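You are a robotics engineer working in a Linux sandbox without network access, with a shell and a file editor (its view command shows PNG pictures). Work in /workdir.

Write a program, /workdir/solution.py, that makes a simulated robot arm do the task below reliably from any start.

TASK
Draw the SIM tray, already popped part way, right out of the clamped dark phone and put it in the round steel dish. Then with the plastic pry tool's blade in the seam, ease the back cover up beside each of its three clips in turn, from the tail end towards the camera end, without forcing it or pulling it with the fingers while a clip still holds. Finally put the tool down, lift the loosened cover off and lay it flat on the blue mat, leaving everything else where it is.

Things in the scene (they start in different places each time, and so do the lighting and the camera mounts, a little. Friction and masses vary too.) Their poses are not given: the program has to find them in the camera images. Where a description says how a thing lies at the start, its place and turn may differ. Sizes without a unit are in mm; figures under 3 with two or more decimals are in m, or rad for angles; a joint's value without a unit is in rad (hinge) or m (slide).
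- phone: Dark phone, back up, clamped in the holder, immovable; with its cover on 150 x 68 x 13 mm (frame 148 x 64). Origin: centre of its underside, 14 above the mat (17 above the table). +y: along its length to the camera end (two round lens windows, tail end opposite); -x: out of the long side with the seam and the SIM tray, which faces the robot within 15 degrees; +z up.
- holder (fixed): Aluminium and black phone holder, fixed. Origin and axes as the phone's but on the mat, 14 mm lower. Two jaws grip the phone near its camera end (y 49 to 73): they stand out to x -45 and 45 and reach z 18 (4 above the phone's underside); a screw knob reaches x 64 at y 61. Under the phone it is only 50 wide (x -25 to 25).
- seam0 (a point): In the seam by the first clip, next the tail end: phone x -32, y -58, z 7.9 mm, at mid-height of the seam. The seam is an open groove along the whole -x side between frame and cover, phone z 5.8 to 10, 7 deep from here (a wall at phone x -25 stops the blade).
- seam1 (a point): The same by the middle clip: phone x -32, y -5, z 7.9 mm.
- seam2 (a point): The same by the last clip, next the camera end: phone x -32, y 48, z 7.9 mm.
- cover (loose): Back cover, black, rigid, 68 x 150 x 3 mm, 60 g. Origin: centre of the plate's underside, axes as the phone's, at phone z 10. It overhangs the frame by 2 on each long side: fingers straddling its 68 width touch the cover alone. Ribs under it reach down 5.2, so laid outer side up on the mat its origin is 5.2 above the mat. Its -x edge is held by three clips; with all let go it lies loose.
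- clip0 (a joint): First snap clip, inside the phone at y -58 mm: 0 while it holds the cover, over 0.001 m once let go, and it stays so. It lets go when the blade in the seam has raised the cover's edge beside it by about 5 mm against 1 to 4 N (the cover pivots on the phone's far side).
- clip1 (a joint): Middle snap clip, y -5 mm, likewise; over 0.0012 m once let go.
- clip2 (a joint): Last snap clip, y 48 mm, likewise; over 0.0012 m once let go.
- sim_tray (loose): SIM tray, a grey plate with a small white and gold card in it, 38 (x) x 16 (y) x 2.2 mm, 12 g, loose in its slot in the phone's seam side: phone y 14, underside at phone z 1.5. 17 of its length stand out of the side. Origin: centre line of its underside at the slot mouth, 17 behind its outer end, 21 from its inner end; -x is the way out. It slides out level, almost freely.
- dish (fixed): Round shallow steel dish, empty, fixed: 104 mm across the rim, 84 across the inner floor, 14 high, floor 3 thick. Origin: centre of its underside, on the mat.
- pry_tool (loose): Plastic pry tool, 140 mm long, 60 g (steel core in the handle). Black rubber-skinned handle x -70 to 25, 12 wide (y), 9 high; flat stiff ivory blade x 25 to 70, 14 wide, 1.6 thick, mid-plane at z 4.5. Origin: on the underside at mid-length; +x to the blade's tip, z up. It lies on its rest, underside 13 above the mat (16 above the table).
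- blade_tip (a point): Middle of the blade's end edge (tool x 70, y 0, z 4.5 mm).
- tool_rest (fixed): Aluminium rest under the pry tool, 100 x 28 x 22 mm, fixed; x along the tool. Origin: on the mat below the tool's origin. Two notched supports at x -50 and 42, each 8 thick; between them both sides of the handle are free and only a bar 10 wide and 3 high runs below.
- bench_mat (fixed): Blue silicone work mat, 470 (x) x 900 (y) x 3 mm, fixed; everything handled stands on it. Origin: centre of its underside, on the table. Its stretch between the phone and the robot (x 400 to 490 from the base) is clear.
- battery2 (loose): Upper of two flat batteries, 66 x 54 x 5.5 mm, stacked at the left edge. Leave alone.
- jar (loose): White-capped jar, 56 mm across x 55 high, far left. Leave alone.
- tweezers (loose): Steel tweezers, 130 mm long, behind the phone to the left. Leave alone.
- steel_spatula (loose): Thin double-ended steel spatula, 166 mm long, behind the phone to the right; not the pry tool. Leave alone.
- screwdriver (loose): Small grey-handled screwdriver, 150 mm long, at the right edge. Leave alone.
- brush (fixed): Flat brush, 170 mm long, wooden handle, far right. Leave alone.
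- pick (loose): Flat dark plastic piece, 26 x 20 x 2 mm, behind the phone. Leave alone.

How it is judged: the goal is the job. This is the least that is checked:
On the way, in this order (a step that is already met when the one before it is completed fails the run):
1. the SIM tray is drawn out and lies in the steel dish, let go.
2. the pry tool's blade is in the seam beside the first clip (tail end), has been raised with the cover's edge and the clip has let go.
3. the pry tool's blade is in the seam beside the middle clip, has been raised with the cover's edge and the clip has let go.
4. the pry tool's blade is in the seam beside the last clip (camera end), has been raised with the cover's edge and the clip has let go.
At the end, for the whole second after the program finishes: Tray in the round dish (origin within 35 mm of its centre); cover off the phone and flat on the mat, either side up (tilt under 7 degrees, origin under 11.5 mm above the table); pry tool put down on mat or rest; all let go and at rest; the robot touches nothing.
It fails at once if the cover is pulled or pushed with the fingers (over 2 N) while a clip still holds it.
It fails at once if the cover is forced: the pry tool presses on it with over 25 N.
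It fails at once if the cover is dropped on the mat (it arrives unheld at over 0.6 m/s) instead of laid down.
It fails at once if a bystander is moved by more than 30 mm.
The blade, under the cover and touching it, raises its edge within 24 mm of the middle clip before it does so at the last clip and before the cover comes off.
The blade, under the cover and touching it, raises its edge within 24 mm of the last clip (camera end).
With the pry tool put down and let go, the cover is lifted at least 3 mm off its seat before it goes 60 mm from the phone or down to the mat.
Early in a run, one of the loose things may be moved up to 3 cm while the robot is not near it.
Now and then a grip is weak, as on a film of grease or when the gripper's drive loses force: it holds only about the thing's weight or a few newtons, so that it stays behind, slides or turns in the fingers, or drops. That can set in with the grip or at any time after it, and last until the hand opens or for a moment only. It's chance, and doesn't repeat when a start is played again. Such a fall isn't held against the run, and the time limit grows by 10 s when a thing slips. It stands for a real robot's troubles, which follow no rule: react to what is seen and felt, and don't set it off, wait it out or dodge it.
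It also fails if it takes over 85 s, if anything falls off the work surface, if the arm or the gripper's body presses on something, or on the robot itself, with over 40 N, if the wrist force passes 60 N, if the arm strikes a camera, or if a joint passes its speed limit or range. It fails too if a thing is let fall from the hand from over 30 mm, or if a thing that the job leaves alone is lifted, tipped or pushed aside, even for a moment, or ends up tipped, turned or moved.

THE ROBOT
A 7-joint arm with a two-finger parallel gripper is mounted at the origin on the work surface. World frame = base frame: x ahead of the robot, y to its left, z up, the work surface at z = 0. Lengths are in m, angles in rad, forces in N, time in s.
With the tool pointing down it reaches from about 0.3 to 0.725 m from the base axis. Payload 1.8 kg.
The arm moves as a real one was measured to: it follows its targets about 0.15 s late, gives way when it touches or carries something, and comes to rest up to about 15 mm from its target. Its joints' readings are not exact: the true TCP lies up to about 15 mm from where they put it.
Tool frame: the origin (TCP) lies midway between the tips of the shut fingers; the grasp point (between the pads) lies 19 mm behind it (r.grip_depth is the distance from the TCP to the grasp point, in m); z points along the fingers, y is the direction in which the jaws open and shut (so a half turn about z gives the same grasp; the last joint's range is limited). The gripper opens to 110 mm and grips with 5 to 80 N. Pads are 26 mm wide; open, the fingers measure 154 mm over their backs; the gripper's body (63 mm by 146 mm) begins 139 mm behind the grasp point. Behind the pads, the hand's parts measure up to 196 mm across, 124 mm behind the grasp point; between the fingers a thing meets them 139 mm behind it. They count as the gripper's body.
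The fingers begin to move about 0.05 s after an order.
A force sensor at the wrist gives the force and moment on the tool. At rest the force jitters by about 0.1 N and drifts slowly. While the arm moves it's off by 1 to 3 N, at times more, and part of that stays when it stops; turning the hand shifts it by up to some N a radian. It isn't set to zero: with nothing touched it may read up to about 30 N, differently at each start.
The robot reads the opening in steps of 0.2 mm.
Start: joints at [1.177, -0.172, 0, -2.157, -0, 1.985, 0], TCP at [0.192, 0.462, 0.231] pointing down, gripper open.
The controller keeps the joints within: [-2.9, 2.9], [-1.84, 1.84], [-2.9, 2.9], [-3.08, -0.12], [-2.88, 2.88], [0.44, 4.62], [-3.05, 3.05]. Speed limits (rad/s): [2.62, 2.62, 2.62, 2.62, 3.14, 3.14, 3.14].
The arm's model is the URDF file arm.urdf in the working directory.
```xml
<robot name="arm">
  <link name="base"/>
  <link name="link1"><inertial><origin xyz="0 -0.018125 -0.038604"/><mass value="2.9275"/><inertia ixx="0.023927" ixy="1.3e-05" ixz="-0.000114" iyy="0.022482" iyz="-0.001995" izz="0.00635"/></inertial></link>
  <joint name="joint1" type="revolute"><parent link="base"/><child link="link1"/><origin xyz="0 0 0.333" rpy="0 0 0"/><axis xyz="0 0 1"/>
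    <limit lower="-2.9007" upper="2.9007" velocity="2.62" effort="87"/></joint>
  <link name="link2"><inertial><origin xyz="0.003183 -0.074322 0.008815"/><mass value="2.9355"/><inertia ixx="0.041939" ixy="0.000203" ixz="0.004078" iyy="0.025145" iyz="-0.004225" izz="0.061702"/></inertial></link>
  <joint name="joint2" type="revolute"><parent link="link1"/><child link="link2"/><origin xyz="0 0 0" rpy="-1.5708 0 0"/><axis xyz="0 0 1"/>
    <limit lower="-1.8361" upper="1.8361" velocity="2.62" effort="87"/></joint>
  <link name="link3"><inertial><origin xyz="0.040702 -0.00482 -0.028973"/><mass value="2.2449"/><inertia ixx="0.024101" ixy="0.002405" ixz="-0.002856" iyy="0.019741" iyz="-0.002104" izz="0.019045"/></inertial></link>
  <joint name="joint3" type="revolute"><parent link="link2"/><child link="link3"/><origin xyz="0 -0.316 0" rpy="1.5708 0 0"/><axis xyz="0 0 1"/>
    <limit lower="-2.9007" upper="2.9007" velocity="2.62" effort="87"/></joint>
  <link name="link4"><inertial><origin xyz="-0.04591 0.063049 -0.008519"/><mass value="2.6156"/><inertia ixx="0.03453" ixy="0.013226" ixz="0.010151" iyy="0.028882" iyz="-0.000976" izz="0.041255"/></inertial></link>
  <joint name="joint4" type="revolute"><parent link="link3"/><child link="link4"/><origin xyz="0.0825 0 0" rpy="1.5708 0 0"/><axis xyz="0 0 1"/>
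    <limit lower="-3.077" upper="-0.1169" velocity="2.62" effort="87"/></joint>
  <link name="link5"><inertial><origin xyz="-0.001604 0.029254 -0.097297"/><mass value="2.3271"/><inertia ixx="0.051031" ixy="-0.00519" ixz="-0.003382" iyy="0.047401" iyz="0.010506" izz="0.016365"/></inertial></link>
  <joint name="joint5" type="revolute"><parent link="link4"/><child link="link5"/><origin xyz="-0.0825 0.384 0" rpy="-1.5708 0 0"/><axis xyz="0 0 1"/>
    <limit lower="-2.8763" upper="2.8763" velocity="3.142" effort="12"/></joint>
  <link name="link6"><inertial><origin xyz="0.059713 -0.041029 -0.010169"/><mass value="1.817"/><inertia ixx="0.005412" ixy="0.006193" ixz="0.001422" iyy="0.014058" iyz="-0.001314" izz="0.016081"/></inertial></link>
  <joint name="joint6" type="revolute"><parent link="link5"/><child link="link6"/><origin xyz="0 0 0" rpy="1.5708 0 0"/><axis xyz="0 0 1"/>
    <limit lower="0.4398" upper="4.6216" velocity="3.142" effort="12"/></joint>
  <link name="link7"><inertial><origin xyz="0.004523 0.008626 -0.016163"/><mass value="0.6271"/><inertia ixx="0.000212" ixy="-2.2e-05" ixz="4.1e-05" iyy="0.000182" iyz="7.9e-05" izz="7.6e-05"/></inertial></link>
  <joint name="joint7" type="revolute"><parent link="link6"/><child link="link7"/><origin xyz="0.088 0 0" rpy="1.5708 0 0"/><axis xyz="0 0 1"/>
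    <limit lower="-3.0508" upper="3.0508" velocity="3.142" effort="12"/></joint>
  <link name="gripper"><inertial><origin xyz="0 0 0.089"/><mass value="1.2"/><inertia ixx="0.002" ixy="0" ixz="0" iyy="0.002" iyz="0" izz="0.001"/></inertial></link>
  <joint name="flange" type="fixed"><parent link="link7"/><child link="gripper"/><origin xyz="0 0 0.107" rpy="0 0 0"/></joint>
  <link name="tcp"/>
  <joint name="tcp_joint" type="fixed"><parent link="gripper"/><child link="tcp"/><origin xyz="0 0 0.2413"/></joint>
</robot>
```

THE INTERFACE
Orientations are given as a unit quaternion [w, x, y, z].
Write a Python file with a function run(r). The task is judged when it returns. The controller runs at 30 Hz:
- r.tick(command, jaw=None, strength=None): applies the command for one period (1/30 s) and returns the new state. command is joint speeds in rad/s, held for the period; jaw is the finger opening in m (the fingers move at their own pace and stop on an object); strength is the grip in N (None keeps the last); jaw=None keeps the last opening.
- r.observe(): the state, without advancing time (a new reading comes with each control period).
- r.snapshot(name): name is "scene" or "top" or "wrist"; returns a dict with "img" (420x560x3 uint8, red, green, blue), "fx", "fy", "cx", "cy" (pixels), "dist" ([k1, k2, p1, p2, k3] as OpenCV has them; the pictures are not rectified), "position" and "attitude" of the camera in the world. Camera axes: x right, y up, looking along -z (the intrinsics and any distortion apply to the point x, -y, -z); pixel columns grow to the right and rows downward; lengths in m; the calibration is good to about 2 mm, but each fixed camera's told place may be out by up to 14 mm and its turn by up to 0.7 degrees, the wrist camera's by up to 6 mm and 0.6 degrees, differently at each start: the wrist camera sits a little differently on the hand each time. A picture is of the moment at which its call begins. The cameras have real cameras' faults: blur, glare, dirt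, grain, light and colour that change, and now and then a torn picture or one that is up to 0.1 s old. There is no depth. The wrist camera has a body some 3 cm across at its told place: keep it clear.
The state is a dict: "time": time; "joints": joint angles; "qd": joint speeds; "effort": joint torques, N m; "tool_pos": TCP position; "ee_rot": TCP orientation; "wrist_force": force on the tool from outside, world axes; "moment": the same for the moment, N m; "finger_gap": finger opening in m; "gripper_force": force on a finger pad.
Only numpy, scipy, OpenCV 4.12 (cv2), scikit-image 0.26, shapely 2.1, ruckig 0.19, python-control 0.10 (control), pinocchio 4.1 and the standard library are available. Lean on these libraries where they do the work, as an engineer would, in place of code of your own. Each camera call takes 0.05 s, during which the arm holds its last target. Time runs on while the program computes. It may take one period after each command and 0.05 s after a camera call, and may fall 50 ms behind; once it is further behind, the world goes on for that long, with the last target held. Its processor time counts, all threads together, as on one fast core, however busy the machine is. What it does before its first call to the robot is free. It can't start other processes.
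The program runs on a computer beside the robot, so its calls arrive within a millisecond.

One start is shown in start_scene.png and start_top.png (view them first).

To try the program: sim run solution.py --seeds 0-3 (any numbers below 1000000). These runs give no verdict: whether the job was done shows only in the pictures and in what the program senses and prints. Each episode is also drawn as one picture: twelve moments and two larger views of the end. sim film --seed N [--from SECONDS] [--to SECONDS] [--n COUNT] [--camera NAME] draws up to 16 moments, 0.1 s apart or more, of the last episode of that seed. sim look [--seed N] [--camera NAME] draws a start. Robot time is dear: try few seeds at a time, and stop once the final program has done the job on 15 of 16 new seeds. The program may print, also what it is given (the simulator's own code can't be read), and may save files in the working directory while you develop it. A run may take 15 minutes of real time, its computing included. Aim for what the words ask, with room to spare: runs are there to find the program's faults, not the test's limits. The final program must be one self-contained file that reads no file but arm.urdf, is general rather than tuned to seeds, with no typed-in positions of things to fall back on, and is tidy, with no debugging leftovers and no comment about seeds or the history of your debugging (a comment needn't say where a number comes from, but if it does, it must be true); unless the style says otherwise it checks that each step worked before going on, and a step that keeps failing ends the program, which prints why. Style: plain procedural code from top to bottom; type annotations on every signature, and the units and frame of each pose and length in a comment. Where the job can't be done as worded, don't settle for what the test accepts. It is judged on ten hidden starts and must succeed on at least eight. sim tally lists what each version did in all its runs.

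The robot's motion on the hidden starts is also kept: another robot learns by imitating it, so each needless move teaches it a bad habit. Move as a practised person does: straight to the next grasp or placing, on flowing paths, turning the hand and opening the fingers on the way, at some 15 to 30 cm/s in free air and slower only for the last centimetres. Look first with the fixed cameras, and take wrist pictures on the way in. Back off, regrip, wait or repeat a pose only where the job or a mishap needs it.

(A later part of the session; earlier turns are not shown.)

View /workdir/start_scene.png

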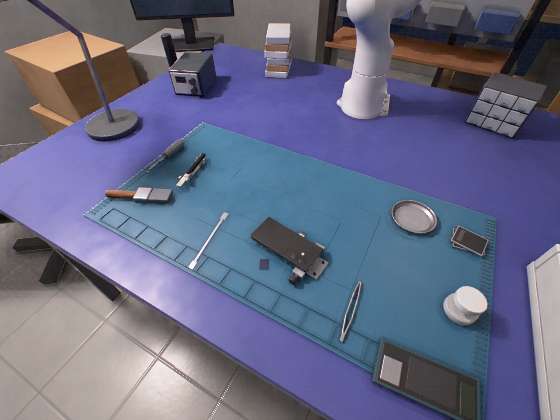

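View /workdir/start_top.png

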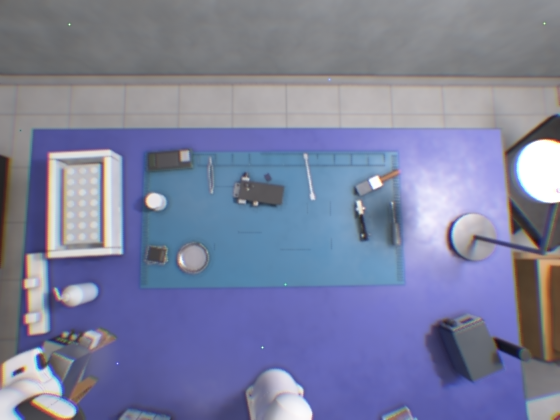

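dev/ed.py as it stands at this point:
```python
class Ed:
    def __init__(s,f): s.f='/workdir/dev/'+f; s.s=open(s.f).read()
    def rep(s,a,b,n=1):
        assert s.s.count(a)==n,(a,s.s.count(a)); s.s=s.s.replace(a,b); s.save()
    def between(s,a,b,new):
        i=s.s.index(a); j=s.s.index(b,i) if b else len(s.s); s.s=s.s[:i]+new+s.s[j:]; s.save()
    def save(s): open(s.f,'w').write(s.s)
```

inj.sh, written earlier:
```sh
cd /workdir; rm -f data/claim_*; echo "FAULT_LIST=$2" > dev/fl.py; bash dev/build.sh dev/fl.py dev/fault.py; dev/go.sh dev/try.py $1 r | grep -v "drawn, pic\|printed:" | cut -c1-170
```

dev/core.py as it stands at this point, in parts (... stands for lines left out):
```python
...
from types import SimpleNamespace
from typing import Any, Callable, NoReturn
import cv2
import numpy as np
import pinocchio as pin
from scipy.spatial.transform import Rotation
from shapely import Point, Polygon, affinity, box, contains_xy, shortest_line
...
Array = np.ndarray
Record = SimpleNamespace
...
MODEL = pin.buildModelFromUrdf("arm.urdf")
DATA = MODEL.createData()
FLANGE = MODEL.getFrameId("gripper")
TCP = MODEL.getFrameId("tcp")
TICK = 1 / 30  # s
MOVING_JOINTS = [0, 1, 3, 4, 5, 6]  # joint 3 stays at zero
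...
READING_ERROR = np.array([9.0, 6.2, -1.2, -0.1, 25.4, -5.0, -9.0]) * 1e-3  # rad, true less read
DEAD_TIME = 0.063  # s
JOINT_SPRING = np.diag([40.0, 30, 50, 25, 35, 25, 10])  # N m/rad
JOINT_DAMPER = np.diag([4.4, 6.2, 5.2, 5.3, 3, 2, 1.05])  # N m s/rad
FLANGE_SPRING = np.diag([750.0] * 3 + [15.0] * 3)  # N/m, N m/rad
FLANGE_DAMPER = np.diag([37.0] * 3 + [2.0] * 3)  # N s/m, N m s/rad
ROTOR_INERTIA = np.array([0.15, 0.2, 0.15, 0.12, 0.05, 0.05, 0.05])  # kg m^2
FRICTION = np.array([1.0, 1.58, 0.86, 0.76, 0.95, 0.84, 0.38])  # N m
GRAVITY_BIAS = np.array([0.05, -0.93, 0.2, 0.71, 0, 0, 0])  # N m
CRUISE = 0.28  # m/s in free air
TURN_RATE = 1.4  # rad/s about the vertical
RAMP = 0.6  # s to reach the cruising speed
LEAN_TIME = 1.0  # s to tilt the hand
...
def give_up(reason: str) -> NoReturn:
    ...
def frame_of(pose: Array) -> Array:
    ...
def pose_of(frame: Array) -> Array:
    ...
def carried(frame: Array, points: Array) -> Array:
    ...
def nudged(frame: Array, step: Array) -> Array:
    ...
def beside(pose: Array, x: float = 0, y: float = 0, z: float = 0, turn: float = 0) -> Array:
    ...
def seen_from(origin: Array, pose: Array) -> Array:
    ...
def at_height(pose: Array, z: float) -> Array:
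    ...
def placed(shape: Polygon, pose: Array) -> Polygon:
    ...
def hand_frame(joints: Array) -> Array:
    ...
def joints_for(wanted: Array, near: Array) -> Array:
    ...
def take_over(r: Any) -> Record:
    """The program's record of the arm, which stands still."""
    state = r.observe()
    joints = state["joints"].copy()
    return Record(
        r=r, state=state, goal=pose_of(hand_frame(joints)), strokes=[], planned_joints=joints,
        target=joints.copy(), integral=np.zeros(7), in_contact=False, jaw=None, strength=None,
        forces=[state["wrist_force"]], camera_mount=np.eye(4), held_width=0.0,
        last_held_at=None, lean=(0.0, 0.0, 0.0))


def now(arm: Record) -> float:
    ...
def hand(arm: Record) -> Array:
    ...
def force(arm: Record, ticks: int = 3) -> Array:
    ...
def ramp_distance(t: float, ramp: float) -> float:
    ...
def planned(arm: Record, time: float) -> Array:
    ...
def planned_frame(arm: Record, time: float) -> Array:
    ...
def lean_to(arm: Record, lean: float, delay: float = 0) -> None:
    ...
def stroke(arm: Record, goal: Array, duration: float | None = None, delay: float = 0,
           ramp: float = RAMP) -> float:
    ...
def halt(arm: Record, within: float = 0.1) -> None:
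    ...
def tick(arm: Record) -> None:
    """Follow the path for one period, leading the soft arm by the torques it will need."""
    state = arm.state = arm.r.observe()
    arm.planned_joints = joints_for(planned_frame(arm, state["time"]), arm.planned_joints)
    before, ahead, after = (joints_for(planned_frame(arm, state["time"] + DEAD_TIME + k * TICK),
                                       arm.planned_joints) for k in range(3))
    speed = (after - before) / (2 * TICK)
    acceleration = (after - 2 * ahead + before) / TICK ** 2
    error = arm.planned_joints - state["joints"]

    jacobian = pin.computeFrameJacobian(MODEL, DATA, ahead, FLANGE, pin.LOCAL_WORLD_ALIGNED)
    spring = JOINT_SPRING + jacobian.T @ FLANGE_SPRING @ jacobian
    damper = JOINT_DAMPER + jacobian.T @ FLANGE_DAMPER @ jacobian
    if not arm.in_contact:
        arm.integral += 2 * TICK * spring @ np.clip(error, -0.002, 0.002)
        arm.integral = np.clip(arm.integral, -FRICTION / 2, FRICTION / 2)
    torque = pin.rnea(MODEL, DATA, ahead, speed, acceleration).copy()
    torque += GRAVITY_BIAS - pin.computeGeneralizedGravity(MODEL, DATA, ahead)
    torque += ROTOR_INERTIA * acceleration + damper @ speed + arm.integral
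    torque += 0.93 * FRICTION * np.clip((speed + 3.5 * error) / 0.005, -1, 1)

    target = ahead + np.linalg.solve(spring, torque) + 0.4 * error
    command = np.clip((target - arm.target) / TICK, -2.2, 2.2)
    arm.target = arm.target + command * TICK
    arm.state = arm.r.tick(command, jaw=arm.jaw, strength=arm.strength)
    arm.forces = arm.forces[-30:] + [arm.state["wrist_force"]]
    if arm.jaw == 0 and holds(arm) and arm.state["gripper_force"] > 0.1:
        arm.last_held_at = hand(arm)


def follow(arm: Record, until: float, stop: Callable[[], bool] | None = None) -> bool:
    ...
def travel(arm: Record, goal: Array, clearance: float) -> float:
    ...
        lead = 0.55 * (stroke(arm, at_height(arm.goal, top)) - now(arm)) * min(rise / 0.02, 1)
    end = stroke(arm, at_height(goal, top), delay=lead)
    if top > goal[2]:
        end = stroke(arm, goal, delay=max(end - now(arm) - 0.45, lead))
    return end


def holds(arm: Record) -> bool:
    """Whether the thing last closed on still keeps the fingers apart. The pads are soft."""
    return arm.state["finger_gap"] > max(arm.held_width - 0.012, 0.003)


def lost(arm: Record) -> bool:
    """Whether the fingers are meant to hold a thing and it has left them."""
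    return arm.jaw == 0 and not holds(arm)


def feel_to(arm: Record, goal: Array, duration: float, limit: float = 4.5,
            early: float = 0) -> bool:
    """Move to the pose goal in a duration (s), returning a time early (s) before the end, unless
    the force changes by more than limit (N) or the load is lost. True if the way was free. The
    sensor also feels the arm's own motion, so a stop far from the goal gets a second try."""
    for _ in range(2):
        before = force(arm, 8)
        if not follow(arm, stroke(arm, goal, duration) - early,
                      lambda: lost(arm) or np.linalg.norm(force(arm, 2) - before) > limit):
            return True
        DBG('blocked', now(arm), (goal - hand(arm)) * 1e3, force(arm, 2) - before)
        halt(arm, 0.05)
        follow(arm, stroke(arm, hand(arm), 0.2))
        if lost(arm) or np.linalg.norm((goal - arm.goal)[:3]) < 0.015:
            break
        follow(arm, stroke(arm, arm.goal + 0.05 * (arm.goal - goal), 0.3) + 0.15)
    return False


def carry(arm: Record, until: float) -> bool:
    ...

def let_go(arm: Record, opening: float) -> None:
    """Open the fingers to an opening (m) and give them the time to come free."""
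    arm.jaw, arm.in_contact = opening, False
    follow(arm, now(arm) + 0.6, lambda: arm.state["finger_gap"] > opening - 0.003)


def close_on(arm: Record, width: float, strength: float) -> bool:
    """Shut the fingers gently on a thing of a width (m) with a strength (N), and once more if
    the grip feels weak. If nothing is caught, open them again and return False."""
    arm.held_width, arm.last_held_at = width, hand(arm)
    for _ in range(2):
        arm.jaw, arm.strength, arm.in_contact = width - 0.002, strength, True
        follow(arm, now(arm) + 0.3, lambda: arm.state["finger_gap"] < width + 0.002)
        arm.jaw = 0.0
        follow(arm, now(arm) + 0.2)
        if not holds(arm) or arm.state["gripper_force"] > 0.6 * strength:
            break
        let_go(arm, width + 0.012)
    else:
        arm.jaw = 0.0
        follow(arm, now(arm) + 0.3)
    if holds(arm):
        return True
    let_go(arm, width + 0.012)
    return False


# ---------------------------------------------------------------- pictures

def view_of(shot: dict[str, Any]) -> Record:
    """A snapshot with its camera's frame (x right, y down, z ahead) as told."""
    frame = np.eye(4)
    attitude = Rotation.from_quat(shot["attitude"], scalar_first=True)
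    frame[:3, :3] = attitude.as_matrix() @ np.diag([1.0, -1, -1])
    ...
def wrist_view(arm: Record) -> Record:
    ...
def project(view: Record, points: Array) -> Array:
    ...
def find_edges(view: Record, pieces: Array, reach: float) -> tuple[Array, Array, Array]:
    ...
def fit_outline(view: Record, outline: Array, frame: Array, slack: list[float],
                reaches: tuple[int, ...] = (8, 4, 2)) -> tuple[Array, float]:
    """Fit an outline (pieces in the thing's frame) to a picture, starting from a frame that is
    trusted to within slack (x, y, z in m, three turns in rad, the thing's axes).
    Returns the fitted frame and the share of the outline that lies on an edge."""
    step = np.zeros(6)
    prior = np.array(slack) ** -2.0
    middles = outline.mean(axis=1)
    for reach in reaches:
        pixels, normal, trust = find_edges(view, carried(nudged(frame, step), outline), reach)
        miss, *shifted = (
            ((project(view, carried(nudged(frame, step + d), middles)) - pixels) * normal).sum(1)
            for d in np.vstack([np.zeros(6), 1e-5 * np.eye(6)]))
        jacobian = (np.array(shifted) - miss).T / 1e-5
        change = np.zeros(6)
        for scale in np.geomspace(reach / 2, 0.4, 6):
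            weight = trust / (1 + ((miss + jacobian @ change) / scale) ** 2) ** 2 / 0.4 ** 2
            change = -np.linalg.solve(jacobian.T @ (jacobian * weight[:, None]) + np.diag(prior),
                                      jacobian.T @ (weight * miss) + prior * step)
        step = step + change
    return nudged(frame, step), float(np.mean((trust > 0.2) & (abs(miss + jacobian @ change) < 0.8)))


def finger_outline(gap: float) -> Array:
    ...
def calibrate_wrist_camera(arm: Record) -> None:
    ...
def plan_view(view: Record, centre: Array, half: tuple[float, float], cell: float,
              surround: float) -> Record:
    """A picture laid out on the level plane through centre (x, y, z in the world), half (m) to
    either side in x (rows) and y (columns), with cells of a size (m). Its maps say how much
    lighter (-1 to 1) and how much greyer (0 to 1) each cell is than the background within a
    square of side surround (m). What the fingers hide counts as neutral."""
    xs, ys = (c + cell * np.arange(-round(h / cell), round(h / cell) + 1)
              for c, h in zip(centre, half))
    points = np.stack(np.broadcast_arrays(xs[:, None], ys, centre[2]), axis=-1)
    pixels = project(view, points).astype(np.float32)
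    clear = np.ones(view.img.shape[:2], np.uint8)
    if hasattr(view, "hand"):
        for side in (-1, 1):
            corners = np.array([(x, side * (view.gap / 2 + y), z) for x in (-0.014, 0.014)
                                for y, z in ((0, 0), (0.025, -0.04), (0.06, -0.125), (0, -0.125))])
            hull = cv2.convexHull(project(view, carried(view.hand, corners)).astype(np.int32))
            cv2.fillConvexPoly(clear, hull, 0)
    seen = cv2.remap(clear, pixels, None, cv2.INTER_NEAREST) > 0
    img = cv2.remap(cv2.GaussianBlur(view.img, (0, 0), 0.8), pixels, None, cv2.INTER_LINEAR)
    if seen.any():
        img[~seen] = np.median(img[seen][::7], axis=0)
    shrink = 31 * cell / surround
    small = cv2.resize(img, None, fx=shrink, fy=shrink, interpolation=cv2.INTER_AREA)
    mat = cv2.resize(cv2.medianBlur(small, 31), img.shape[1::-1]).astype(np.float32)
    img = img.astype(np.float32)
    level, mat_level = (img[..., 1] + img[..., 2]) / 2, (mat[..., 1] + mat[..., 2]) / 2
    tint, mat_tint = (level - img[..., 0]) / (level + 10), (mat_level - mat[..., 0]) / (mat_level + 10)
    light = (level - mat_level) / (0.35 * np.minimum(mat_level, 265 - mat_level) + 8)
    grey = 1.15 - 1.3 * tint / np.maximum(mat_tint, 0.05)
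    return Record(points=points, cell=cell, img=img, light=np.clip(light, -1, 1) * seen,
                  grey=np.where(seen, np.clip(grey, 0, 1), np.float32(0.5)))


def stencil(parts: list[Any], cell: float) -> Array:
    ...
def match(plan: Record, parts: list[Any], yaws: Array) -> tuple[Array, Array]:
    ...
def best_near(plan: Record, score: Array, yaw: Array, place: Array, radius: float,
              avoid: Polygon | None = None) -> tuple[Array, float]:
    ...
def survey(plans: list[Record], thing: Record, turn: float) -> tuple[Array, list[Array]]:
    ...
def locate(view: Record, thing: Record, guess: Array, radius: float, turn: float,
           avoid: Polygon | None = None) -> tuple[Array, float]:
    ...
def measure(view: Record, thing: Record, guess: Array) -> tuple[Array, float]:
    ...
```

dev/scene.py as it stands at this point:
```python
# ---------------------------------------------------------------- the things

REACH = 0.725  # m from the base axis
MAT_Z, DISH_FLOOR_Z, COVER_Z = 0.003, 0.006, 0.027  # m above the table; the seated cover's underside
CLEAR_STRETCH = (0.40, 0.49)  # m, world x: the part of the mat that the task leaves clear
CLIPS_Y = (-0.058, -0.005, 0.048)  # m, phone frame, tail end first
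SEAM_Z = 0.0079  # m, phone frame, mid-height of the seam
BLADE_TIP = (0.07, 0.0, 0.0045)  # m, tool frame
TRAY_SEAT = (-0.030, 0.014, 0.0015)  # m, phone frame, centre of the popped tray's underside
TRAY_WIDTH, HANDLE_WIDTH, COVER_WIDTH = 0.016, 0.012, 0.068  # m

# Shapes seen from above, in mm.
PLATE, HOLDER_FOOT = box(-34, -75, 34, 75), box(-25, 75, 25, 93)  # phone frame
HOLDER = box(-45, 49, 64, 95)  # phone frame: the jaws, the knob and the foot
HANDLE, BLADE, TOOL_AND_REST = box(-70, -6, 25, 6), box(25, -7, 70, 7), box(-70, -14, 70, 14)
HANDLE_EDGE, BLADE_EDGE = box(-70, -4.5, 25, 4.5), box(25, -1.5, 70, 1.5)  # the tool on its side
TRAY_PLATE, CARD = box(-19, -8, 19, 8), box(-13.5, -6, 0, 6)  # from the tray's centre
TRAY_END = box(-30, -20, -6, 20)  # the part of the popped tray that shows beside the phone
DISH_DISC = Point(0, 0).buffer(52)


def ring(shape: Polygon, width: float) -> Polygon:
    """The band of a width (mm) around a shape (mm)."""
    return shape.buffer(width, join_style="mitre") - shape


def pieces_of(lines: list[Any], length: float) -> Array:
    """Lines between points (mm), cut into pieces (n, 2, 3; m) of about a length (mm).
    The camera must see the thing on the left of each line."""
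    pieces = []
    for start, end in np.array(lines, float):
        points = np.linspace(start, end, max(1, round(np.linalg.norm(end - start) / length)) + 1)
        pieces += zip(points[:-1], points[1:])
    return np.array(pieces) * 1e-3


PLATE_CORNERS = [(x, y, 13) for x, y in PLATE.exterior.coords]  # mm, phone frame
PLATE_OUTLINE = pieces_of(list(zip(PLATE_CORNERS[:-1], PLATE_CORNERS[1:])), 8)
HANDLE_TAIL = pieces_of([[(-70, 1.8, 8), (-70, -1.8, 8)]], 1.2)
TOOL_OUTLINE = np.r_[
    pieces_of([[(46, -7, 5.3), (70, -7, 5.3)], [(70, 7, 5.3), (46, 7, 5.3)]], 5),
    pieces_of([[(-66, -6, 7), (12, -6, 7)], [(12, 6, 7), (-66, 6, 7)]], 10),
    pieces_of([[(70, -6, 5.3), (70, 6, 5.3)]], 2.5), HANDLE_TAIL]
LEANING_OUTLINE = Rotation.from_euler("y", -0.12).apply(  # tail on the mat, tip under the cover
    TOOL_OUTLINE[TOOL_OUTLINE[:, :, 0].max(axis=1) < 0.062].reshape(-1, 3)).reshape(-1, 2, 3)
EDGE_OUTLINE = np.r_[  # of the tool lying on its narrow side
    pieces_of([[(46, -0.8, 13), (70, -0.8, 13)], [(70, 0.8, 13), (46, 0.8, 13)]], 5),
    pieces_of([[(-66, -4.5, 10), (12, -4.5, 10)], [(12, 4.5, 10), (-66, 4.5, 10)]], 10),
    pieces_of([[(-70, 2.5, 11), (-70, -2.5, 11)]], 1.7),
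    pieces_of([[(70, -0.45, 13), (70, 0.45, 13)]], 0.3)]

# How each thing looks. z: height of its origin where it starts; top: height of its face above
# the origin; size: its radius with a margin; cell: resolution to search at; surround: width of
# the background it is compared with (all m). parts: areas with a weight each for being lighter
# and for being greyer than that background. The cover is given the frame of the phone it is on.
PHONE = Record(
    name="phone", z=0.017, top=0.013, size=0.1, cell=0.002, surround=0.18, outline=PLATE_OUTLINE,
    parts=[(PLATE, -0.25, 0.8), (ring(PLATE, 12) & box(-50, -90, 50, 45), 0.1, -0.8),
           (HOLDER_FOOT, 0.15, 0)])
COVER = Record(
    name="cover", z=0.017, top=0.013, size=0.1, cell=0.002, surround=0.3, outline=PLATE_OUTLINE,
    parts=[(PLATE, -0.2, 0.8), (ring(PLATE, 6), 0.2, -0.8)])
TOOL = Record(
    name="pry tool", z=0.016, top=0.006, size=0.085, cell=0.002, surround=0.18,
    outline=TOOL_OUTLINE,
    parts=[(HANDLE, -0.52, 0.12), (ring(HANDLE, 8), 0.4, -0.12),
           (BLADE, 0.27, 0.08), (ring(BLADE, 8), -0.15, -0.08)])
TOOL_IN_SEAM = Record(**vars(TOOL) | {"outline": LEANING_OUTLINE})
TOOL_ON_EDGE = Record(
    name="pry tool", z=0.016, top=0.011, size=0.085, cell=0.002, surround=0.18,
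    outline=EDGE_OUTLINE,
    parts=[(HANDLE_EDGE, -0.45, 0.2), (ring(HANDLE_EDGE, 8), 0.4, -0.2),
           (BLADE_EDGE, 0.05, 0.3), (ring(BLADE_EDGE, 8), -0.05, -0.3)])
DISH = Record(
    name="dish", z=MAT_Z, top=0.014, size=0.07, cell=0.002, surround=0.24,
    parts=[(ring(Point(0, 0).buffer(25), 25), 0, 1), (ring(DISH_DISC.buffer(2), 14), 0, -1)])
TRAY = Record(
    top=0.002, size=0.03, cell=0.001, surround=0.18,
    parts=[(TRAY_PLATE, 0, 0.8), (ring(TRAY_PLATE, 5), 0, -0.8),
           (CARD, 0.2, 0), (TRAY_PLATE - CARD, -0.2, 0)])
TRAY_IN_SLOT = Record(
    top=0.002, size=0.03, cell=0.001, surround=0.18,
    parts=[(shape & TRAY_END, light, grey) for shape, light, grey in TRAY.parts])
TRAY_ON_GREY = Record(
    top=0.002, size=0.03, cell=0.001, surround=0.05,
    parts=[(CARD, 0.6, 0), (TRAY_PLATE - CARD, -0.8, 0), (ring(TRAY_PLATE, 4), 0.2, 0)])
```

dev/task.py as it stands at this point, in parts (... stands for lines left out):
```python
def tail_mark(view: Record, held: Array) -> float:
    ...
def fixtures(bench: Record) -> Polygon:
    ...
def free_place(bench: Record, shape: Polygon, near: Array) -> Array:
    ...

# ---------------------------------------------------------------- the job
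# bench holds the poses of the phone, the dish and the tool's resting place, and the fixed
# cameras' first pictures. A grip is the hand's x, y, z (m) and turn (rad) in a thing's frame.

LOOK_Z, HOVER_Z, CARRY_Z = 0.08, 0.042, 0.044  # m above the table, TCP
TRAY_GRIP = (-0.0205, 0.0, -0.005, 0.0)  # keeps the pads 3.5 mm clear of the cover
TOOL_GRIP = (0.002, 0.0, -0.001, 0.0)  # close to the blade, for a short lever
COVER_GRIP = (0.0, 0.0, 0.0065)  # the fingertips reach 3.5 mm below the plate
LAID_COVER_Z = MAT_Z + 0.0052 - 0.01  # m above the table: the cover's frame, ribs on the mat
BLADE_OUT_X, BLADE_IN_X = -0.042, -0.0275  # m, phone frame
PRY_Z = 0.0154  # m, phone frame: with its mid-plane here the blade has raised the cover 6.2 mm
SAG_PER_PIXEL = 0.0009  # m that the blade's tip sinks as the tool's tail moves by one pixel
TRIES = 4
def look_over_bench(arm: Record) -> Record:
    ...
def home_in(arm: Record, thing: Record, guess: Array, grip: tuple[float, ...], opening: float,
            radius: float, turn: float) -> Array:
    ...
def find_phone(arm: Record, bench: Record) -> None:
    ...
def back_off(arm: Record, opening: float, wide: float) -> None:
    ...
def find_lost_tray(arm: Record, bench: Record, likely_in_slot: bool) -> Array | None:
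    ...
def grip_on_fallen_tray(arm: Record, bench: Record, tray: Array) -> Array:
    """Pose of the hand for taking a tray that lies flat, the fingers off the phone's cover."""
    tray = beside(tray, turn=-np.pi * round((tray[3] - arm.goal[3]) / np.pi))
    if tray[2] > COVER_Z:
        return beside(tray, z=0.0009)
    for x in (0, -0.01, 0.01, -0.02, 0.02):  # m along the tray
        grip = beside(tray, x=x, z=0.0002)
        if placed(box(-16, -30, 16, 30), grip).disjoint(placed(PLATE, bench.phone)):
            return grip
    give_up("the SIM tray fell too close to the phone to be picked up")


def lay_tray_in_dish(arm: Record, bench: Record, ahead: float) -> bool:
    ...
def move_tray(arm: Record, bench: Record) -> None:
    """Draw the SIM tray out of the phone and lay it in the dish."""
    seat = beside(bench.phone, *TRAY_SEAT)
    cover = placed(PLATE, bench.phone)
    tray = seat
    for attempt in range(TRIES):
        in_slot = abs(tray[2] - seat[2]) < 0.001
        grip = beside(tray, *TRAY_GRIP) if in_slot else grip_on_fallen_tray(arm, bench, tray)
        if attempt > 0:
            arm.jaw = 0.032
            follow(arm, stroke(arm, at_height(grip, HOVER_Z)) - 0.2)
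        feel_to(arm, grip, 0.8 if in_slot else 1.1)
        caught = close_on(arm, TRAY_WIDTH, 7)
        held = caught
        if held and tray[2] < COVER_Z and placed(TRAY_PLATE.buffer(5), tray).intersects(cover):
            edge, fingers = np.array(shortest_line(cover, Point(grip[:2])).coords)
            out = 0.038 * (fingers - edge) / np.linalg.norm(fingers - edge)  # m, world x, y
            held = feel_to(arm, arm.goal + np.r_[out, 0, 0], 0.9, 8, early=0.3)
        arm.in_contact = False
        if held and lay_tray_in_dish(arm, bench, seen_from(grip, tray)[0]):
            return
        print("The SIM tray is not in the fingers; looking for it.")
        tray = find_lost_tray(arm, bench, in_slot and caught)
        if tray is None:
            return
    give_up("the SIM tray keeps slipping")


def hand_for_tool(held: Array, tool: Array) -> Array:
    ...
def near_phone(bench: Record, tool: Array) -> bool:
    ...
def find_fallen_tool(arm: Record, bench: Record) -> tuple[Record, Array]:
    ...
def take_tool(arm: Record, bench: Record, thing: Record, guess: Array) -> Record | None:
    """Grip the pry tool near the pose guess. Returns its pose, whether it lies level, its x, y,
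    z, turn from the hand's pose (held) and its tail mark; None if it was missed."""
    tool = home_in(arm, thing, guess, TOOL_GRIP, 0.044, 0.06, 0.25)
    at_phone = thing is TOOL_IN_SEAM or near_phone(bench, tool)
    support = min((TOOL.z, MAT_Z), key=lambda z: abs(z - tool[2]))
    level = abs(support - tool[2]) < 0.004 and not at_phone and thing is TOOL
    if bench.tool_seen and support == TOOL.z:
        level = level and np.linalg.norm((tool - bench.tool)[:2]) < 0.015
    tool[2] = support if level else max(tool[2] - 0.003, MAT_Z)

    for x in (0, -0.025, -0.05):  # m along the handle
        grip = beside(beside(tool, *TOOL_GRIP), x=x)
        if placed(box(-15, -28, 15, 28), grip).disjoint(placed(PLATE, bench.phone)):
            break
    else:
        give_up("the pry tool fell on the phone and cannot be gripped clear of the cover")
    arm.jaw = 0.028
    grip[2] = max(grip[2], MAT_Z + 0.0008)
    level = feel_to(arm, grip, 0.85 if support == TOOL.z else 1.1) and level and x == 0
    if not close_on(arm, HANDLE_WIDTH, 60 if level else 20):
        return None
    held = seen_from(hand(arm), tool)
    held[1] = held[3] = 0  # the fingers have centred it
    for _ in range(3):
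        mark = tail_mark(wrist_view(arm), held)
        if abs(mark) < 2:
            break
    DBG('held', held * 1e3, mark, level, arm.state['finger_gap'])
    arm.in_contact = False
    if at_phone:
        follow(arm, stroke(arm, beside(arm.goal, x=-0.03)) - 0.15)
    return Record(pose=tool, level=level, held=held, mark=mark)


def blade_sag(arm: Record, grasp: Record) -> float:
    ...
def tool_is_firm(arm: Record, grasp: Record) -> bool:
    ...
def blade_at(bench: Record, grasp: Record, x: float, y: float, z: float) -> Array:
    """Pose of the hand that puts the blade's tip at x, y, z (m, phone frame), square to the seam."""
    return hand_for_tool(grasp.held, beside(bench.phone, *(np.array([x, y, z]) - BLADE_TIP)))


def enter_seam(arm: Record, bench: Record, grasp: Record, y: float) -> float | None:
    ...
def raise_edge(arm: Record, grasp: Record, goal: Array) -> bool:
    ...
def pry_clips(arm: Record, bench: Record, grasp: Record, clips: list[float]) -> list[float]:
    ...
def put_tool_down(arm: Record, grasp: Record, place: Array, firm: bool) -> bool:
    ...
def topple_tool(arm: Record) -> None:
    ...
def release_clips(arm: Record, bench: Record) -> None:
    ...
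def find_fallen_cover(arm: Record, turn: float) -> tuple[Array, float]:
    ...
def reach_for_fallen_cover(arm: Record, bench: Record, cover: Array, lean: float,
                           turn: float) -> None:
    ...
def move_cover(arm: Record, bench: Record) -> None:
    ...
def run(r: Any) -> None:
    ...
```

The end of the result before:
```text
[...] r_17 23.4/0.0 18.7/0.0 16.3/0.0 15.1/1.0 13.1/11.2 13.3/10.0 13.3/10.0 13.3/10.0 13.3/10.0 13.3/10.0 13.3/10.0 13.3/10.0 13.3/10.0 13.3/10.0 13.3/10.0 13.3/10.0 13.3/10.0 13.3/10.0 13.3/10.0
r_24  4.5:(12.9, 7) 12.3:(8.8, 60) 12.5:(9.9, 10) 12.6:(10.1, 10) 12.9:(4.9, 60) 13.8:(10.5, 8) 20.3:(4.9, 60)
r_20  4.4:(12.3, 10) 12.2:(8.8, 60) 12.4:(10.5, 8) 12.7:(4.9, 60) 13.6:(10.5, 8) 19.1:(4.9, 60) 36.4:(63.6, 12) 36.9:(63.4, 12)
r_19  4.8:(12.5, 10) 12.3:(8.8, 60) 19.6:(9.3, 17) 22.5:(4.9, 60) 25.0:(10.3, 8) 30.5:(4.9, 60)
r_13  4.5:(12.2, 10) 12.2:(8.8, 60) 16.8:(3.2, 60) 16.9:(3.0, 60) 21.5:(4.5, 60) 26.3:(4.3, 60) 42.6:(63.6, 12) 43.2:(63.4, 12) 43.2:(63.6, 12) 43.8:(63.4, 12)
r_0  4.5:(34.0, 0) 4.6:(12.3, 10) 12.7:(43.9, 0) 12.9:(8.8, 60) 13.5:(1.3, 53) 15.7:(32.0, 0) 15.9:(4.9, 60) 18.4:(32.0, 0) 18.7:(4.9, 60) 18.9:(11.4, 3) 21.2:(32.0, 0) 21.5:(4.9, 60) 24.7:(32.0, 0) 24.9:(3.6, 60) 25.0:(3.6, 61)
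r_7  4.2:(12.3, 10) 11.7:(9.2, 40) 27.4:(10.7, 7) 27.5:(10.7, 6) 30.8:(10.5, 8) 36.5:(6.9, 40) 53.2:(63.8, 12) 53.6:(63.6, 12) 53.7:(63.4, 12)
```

```bash
cd /workdir/dev; python - <<'E'
from ed import Ed
c=Ed('core.py')
c.rep("held_width=0.0,\n        last_held_at=None,","shut=0.0,\n        empty_gap=0.0, last_held_at=None,")
c.rep('''    if arm.jaw == 0 and holds(arm) and arm.state["gripper_force"] > 0.1:''','''    if arm.jaw == arm.shut and arm.state["gripper_force"] > 0.1:''')
c.between('def holds(','def feel_to(','''def holds(arm: Record) -> bool:
    """Whether the thing last closed on still presses on the pads or keeps them apart."""
    return arm.state["gripper_force"] > 0.1 or arm.state["finger_gap"] > arm.empty_gap


def lost(arm: Record) -> bool:
    """Whether the fingers are meant to hold a thing and it has left them."""
    return arm.jaw == arm.shut and not holds(arm)


''')
c.between('def close_on(','# ---------------------------------------------------------------- pictures','''def close_on(arm: Record, width: float, strength: float, shut: float = 0.0) -> bool:
    """Close the fingers gently on a thing of a width (m) with a strength (N), to no less than
    the opening shut (m), and once more if a full grip feels weak. If nothing is caught, open
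    them again and return False."""
    arm.shut, arm.last_held_at = shut, hand(arm)
    arm.empty_gap = max(width - 0.012, 0.003, shut + 0.0006)
    for again in (False, True):
        arm.jaw, arm.strength, arm.in_contact = width - 0.002, strength, True
        follow(arm, now(arm) + 0.3, lambda: arm.state["finger_gap"] < width + 0.002)
        arm.jaw = shut
        follow(arm, now(arm) + 0.2)
        caught = holds(arm)
        if caught and (again or shut > 0 or arm.state["gripper_force"] > 0.6 * strength):
            return True
        let_go(arm, width + 0.012)
        if not caught:
            break
    return False


''')
c.rep('''    return nudged(frame, step), float(np.mean((trust > 0.2) & (abs(miss + jacobian @ change) < 0.8)))''','''    on_edge = (trust > 0.2) & (abs(miss + jacobian @ change) < 0.8)
    return nudged(frame, step), float(on_edge.mean())''')
c.rep('''    tint, mat_tint = (level - img[..., 0]) / (level + 10), (mat_level - mat[..., 0]) / (mat_level + 10)
''','''    tint = (level - img[..., 0]) / (level + 10)
    mat_tint = (mat_level - mat[..., 0]) / (mat_level + 10)
''')
s=Ed('scene.py')
s.rep('''MAT_Z, DISH_FLOOR_Z, COVER_Z = 0.003, 0.006, 0.027  # m above the table; the seated cover's underside
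''','''MAT_Z, DISH_FLOOR_Z = 0.003, 0.006  # m above the table
COVER_Z = 0.027  # m above the table, the seated cover's underside
''')
t=Ed('task.py')
t.rep('(m, phone frame), square to the seam."""','(m, phone frame)."""')
t.rep("        caught = close_on(arm, TRAY_WIDTH, 7)\n","        caught = close_on(arm, TRAY_WIDTH, 7, 0 if in_slot else TRAY_PINCH)\n")
t.rep("TOOL_GRIP = (","TRAY_PINCH = 0.0132  # m: closed further, the soft fingertips ride up over a tray that lies flat\nTOOL_GRIP = (")
t.rep("grip = beside(tray, x=x, z=0.0002)","grip = beside(tray, x=x)")
t.rep("60 if level else 20","50 if level else 20")
E
cd ..;  bash dev/inj.sh 24-26 "[[(20,0.95,0.15,0.070),(1,1.3,0.2,0.018)],[(20,1.0,0.15,0.070),(1,0.75,0.2,0.018)],[(20,0.9,0.15,0.070),(1,0.3,0.4,0.018)]]" | grep -v "pry tool [0-9]"
```

```text
unused local calibrate_wrist_camera told
unused local calibrate_wrist_camera outline
unused local plan_view side
unused local survey yaws
unused local measure view
unused local measure thing
unused local measure guess
unused local measure slack
unused local look_over_bench arm
unused {'TRAY_END'}
seed 24: ran (45.26 s, 0.56 s of it while the program computed)
  peaks (forces smoothed over 0.04 s; joint_speed as a share of its limit): {'wrist_N': 7.28, 'joint_speed': 0.73}
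    FAULTS [(20, 0.95, 0.15, 0.07), (1, 1.3, 0.2, 0.018)]
    phone 2.85 off [ 10. -10.   0.   0.] found [514.2 -63.   14.5  14.3] 0.81
    phone 3.3667 off [ 9.  -9.7 -2.5 14.3] found [513.8 -61.9  15.6  12.2] 0.83
    The SIM tray is not in the fingers; looking for it.
    slot [-16.   -0.9   0.    0. ] 0.5199
    mat [ 443.2  -48.6    3.  -154.5] 0.9731
    dish [ 483.5  192.8    3.  -154.5] [ 477.5  194.8    3.  -154.5] 0.5832
    held [-1.6  0.   1.   0. ] 0.4545 True 0.009
    sag 17.8583 -0.2208
    sag 19.675 -0.1267
    sag 21.7583 0.3684
    sag 24.475 0.3389
    sag 27.1917 0.3372
    place [416.  -84.   -1.8  12.2]
    cover 32.775 off [0. 0. 0. 0.] found [514.6 -61.1  19.3   9.3] 0.74
    cover 33.225 off [ 0.8  0.8  2.3 -2.9] found [515.  -60.8  14.5  14.7] 0.78
    cover 33.675 off [ 1.2  1.1 -2.5  2.4] found [515.  -60.8  13.2   9.5] 0.63
    cover gap 0.0654 [-0.2  0.  -0.2  0.3]
    The cover is not where it was to be laid; looking for it.
    fallen cover 37.8417 [468.  -72.3   8.5 -41. ] [467.5 -70.1   6.5 -71.6] [371.   39.9] 0.8704
    blocked 39.9083 [-0.  -0.7 -2.2 -0.1] [-2.7  0.2  7.4]
    cover gap 0.0654 [0.9 0.4 1.1 1.3]
    laid [416.8 -85.5  -6.   -1.5] 0.9444
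    Done.
seed 25: ran (39.76 s, 0.26 s of it while the program computed)
  peaks (forces smoothed over 0.04 s; joint_speed as a share of its limit): {'wrist_N': 1.95, 'joint_speed': 0.57}
    FAULTS [(20, 0.9, 0.15, 0.07), (1, 0.3, 0.4, 0.018)]
    phone 3.0 off [12.  4.  0.  0.] found [ 509.6 -103.2   17.2  -54.4] 0.83
    phone 3.5167 off [13.   3.8  0.2 -1. ] found [ 509.1 -103.5   17.4  -60.8] 0.76
    blocked 5.4167 [-8.1  0.7  0.2  0.9] [ 0.1  0.2 -0.4]
    The SIM tray is not in the fingers; looking for it.
    slot [-3.   0.4  0.  -0. ] 0.883
    dish [ 444.9 -298.1    3.   -60.8] [ 438.9 -308.1    3.   -60.8] 0.6645
    held [-1.5  0.   1.1  0. ] -0.5115 True 0.009
    sag 17.7167 -0.1315
    sag 20.2 0.001
    sag 22.2833 0.114
    sag 25.0 0.0452
    sag 27.7167 0.0497
    place [ 410.  -120.    -1.8  -60.8]
    cover 33.7333 off [0. 0. 0. 0.] found [ 508.8 -104.    14.6  -64.5] 0.78
    cover 34.1833 off [-0.3 -0.5 -2.4 -3.7] found [ 508.6 -103.8   16.1  -62.1] 0.69
    cover gap 0.0654 [ 0.  -0.5 -0.1  0.8]
    The cover is not where it was to be laid; looking for it.
    fallen cover 38.225 [ 408.4 -116.5    8.5   38.1] [ 402.1 -122.6   -6.9   16.2] [-10.3 -29.5] 0.9074
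    Done.
seed 26: ran (51.21 s, 0.61 s of it while the program computed)
  peaks (forces smoothed over 0.04 s; joint_speed as a share of its limit): {'wrist_N': 17.54, 'joint_speed': 0.71}
    FAULTS [(20, 1.0, 0.15, 0.07), (1, 0.75, 0.2, 0.018)]
    phone 3.1083 off [  6.  -8.   0. -50.] found [ 544.5 -117.5   16.2  116.7] 0.93
    phone 3.625 off [  6.   -7.9  -0.8 -23.3] found [ 544.6 -117.4   16.8  116.7] 0.94
    The SIM tray is not in the fingers; looking for it.
    slot [-23.1  -0.5   0.    0. ] 0.5272
    mat [ 479.2 -111.     3.   115.5] 0.9069
    dish [ 448.4 -276.3    3.   115.5] [ 446.4 -284.3    3.   115.5] 0.5203
    held [-1.3  0.   1.1  0. ] 0.052 True 0.009
    sag 17.4083 -0.1395
    sag 19.9583 -0.0794
    sag 22.0417 0.3769
    sag 24.7583 0.3646
    sag 27.475 0.406
    place [ 440.  -120.    -1.8  116.7]
    cover 33.5583 off [0. 0. 0. 0.] found [ 545.2 -116.2   17.   116.7] 0.7
    cover 34.0083 off [ 0.7  1.1  0.  -0. ] found [ 545.  -116.4   17.4  116.9] 0.91
    cover gap 0.0654 [ 0.  -0.5 -0.1 -1.5]
    The cover is not where it was to be laid; looking for it.
    fallen cover 38.2167 [ 480.8 -119.2    8.5  217.3] [ 482.3 -116.2    4.3  175.1] [408.6   2.8] 0.8889
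    blocked 40.2833 [-0.4  0.1 -2.5  1.1] [-2.4  0.6  6.3]
    cover gap 0.0256 [-12.2  -1.4  -7.3  -4.7]
    The cover is not where it was to be laid; looking for it.
    fallen cover 43.7917 [ 487.6 -119.5    8.5  121.6] [ 489.8 -115.6    4.1  108.9] [405.    6.2] 0.9444
    blocked 45.8583 [-0.4 -0.1 -2.5 -0.3] [-2.6  1.   6.9]
    cover gap 0.0654 [ 0.4 -0.5  0.8  0.1]
    blocked 48.325 [ 0.6 -0.3 -3.1  1.1] [-1.9  0.9  4.1]
    laid [ 439.7 -121.5   -1.5  120.2] 0.8889
    Done.
3 run
```

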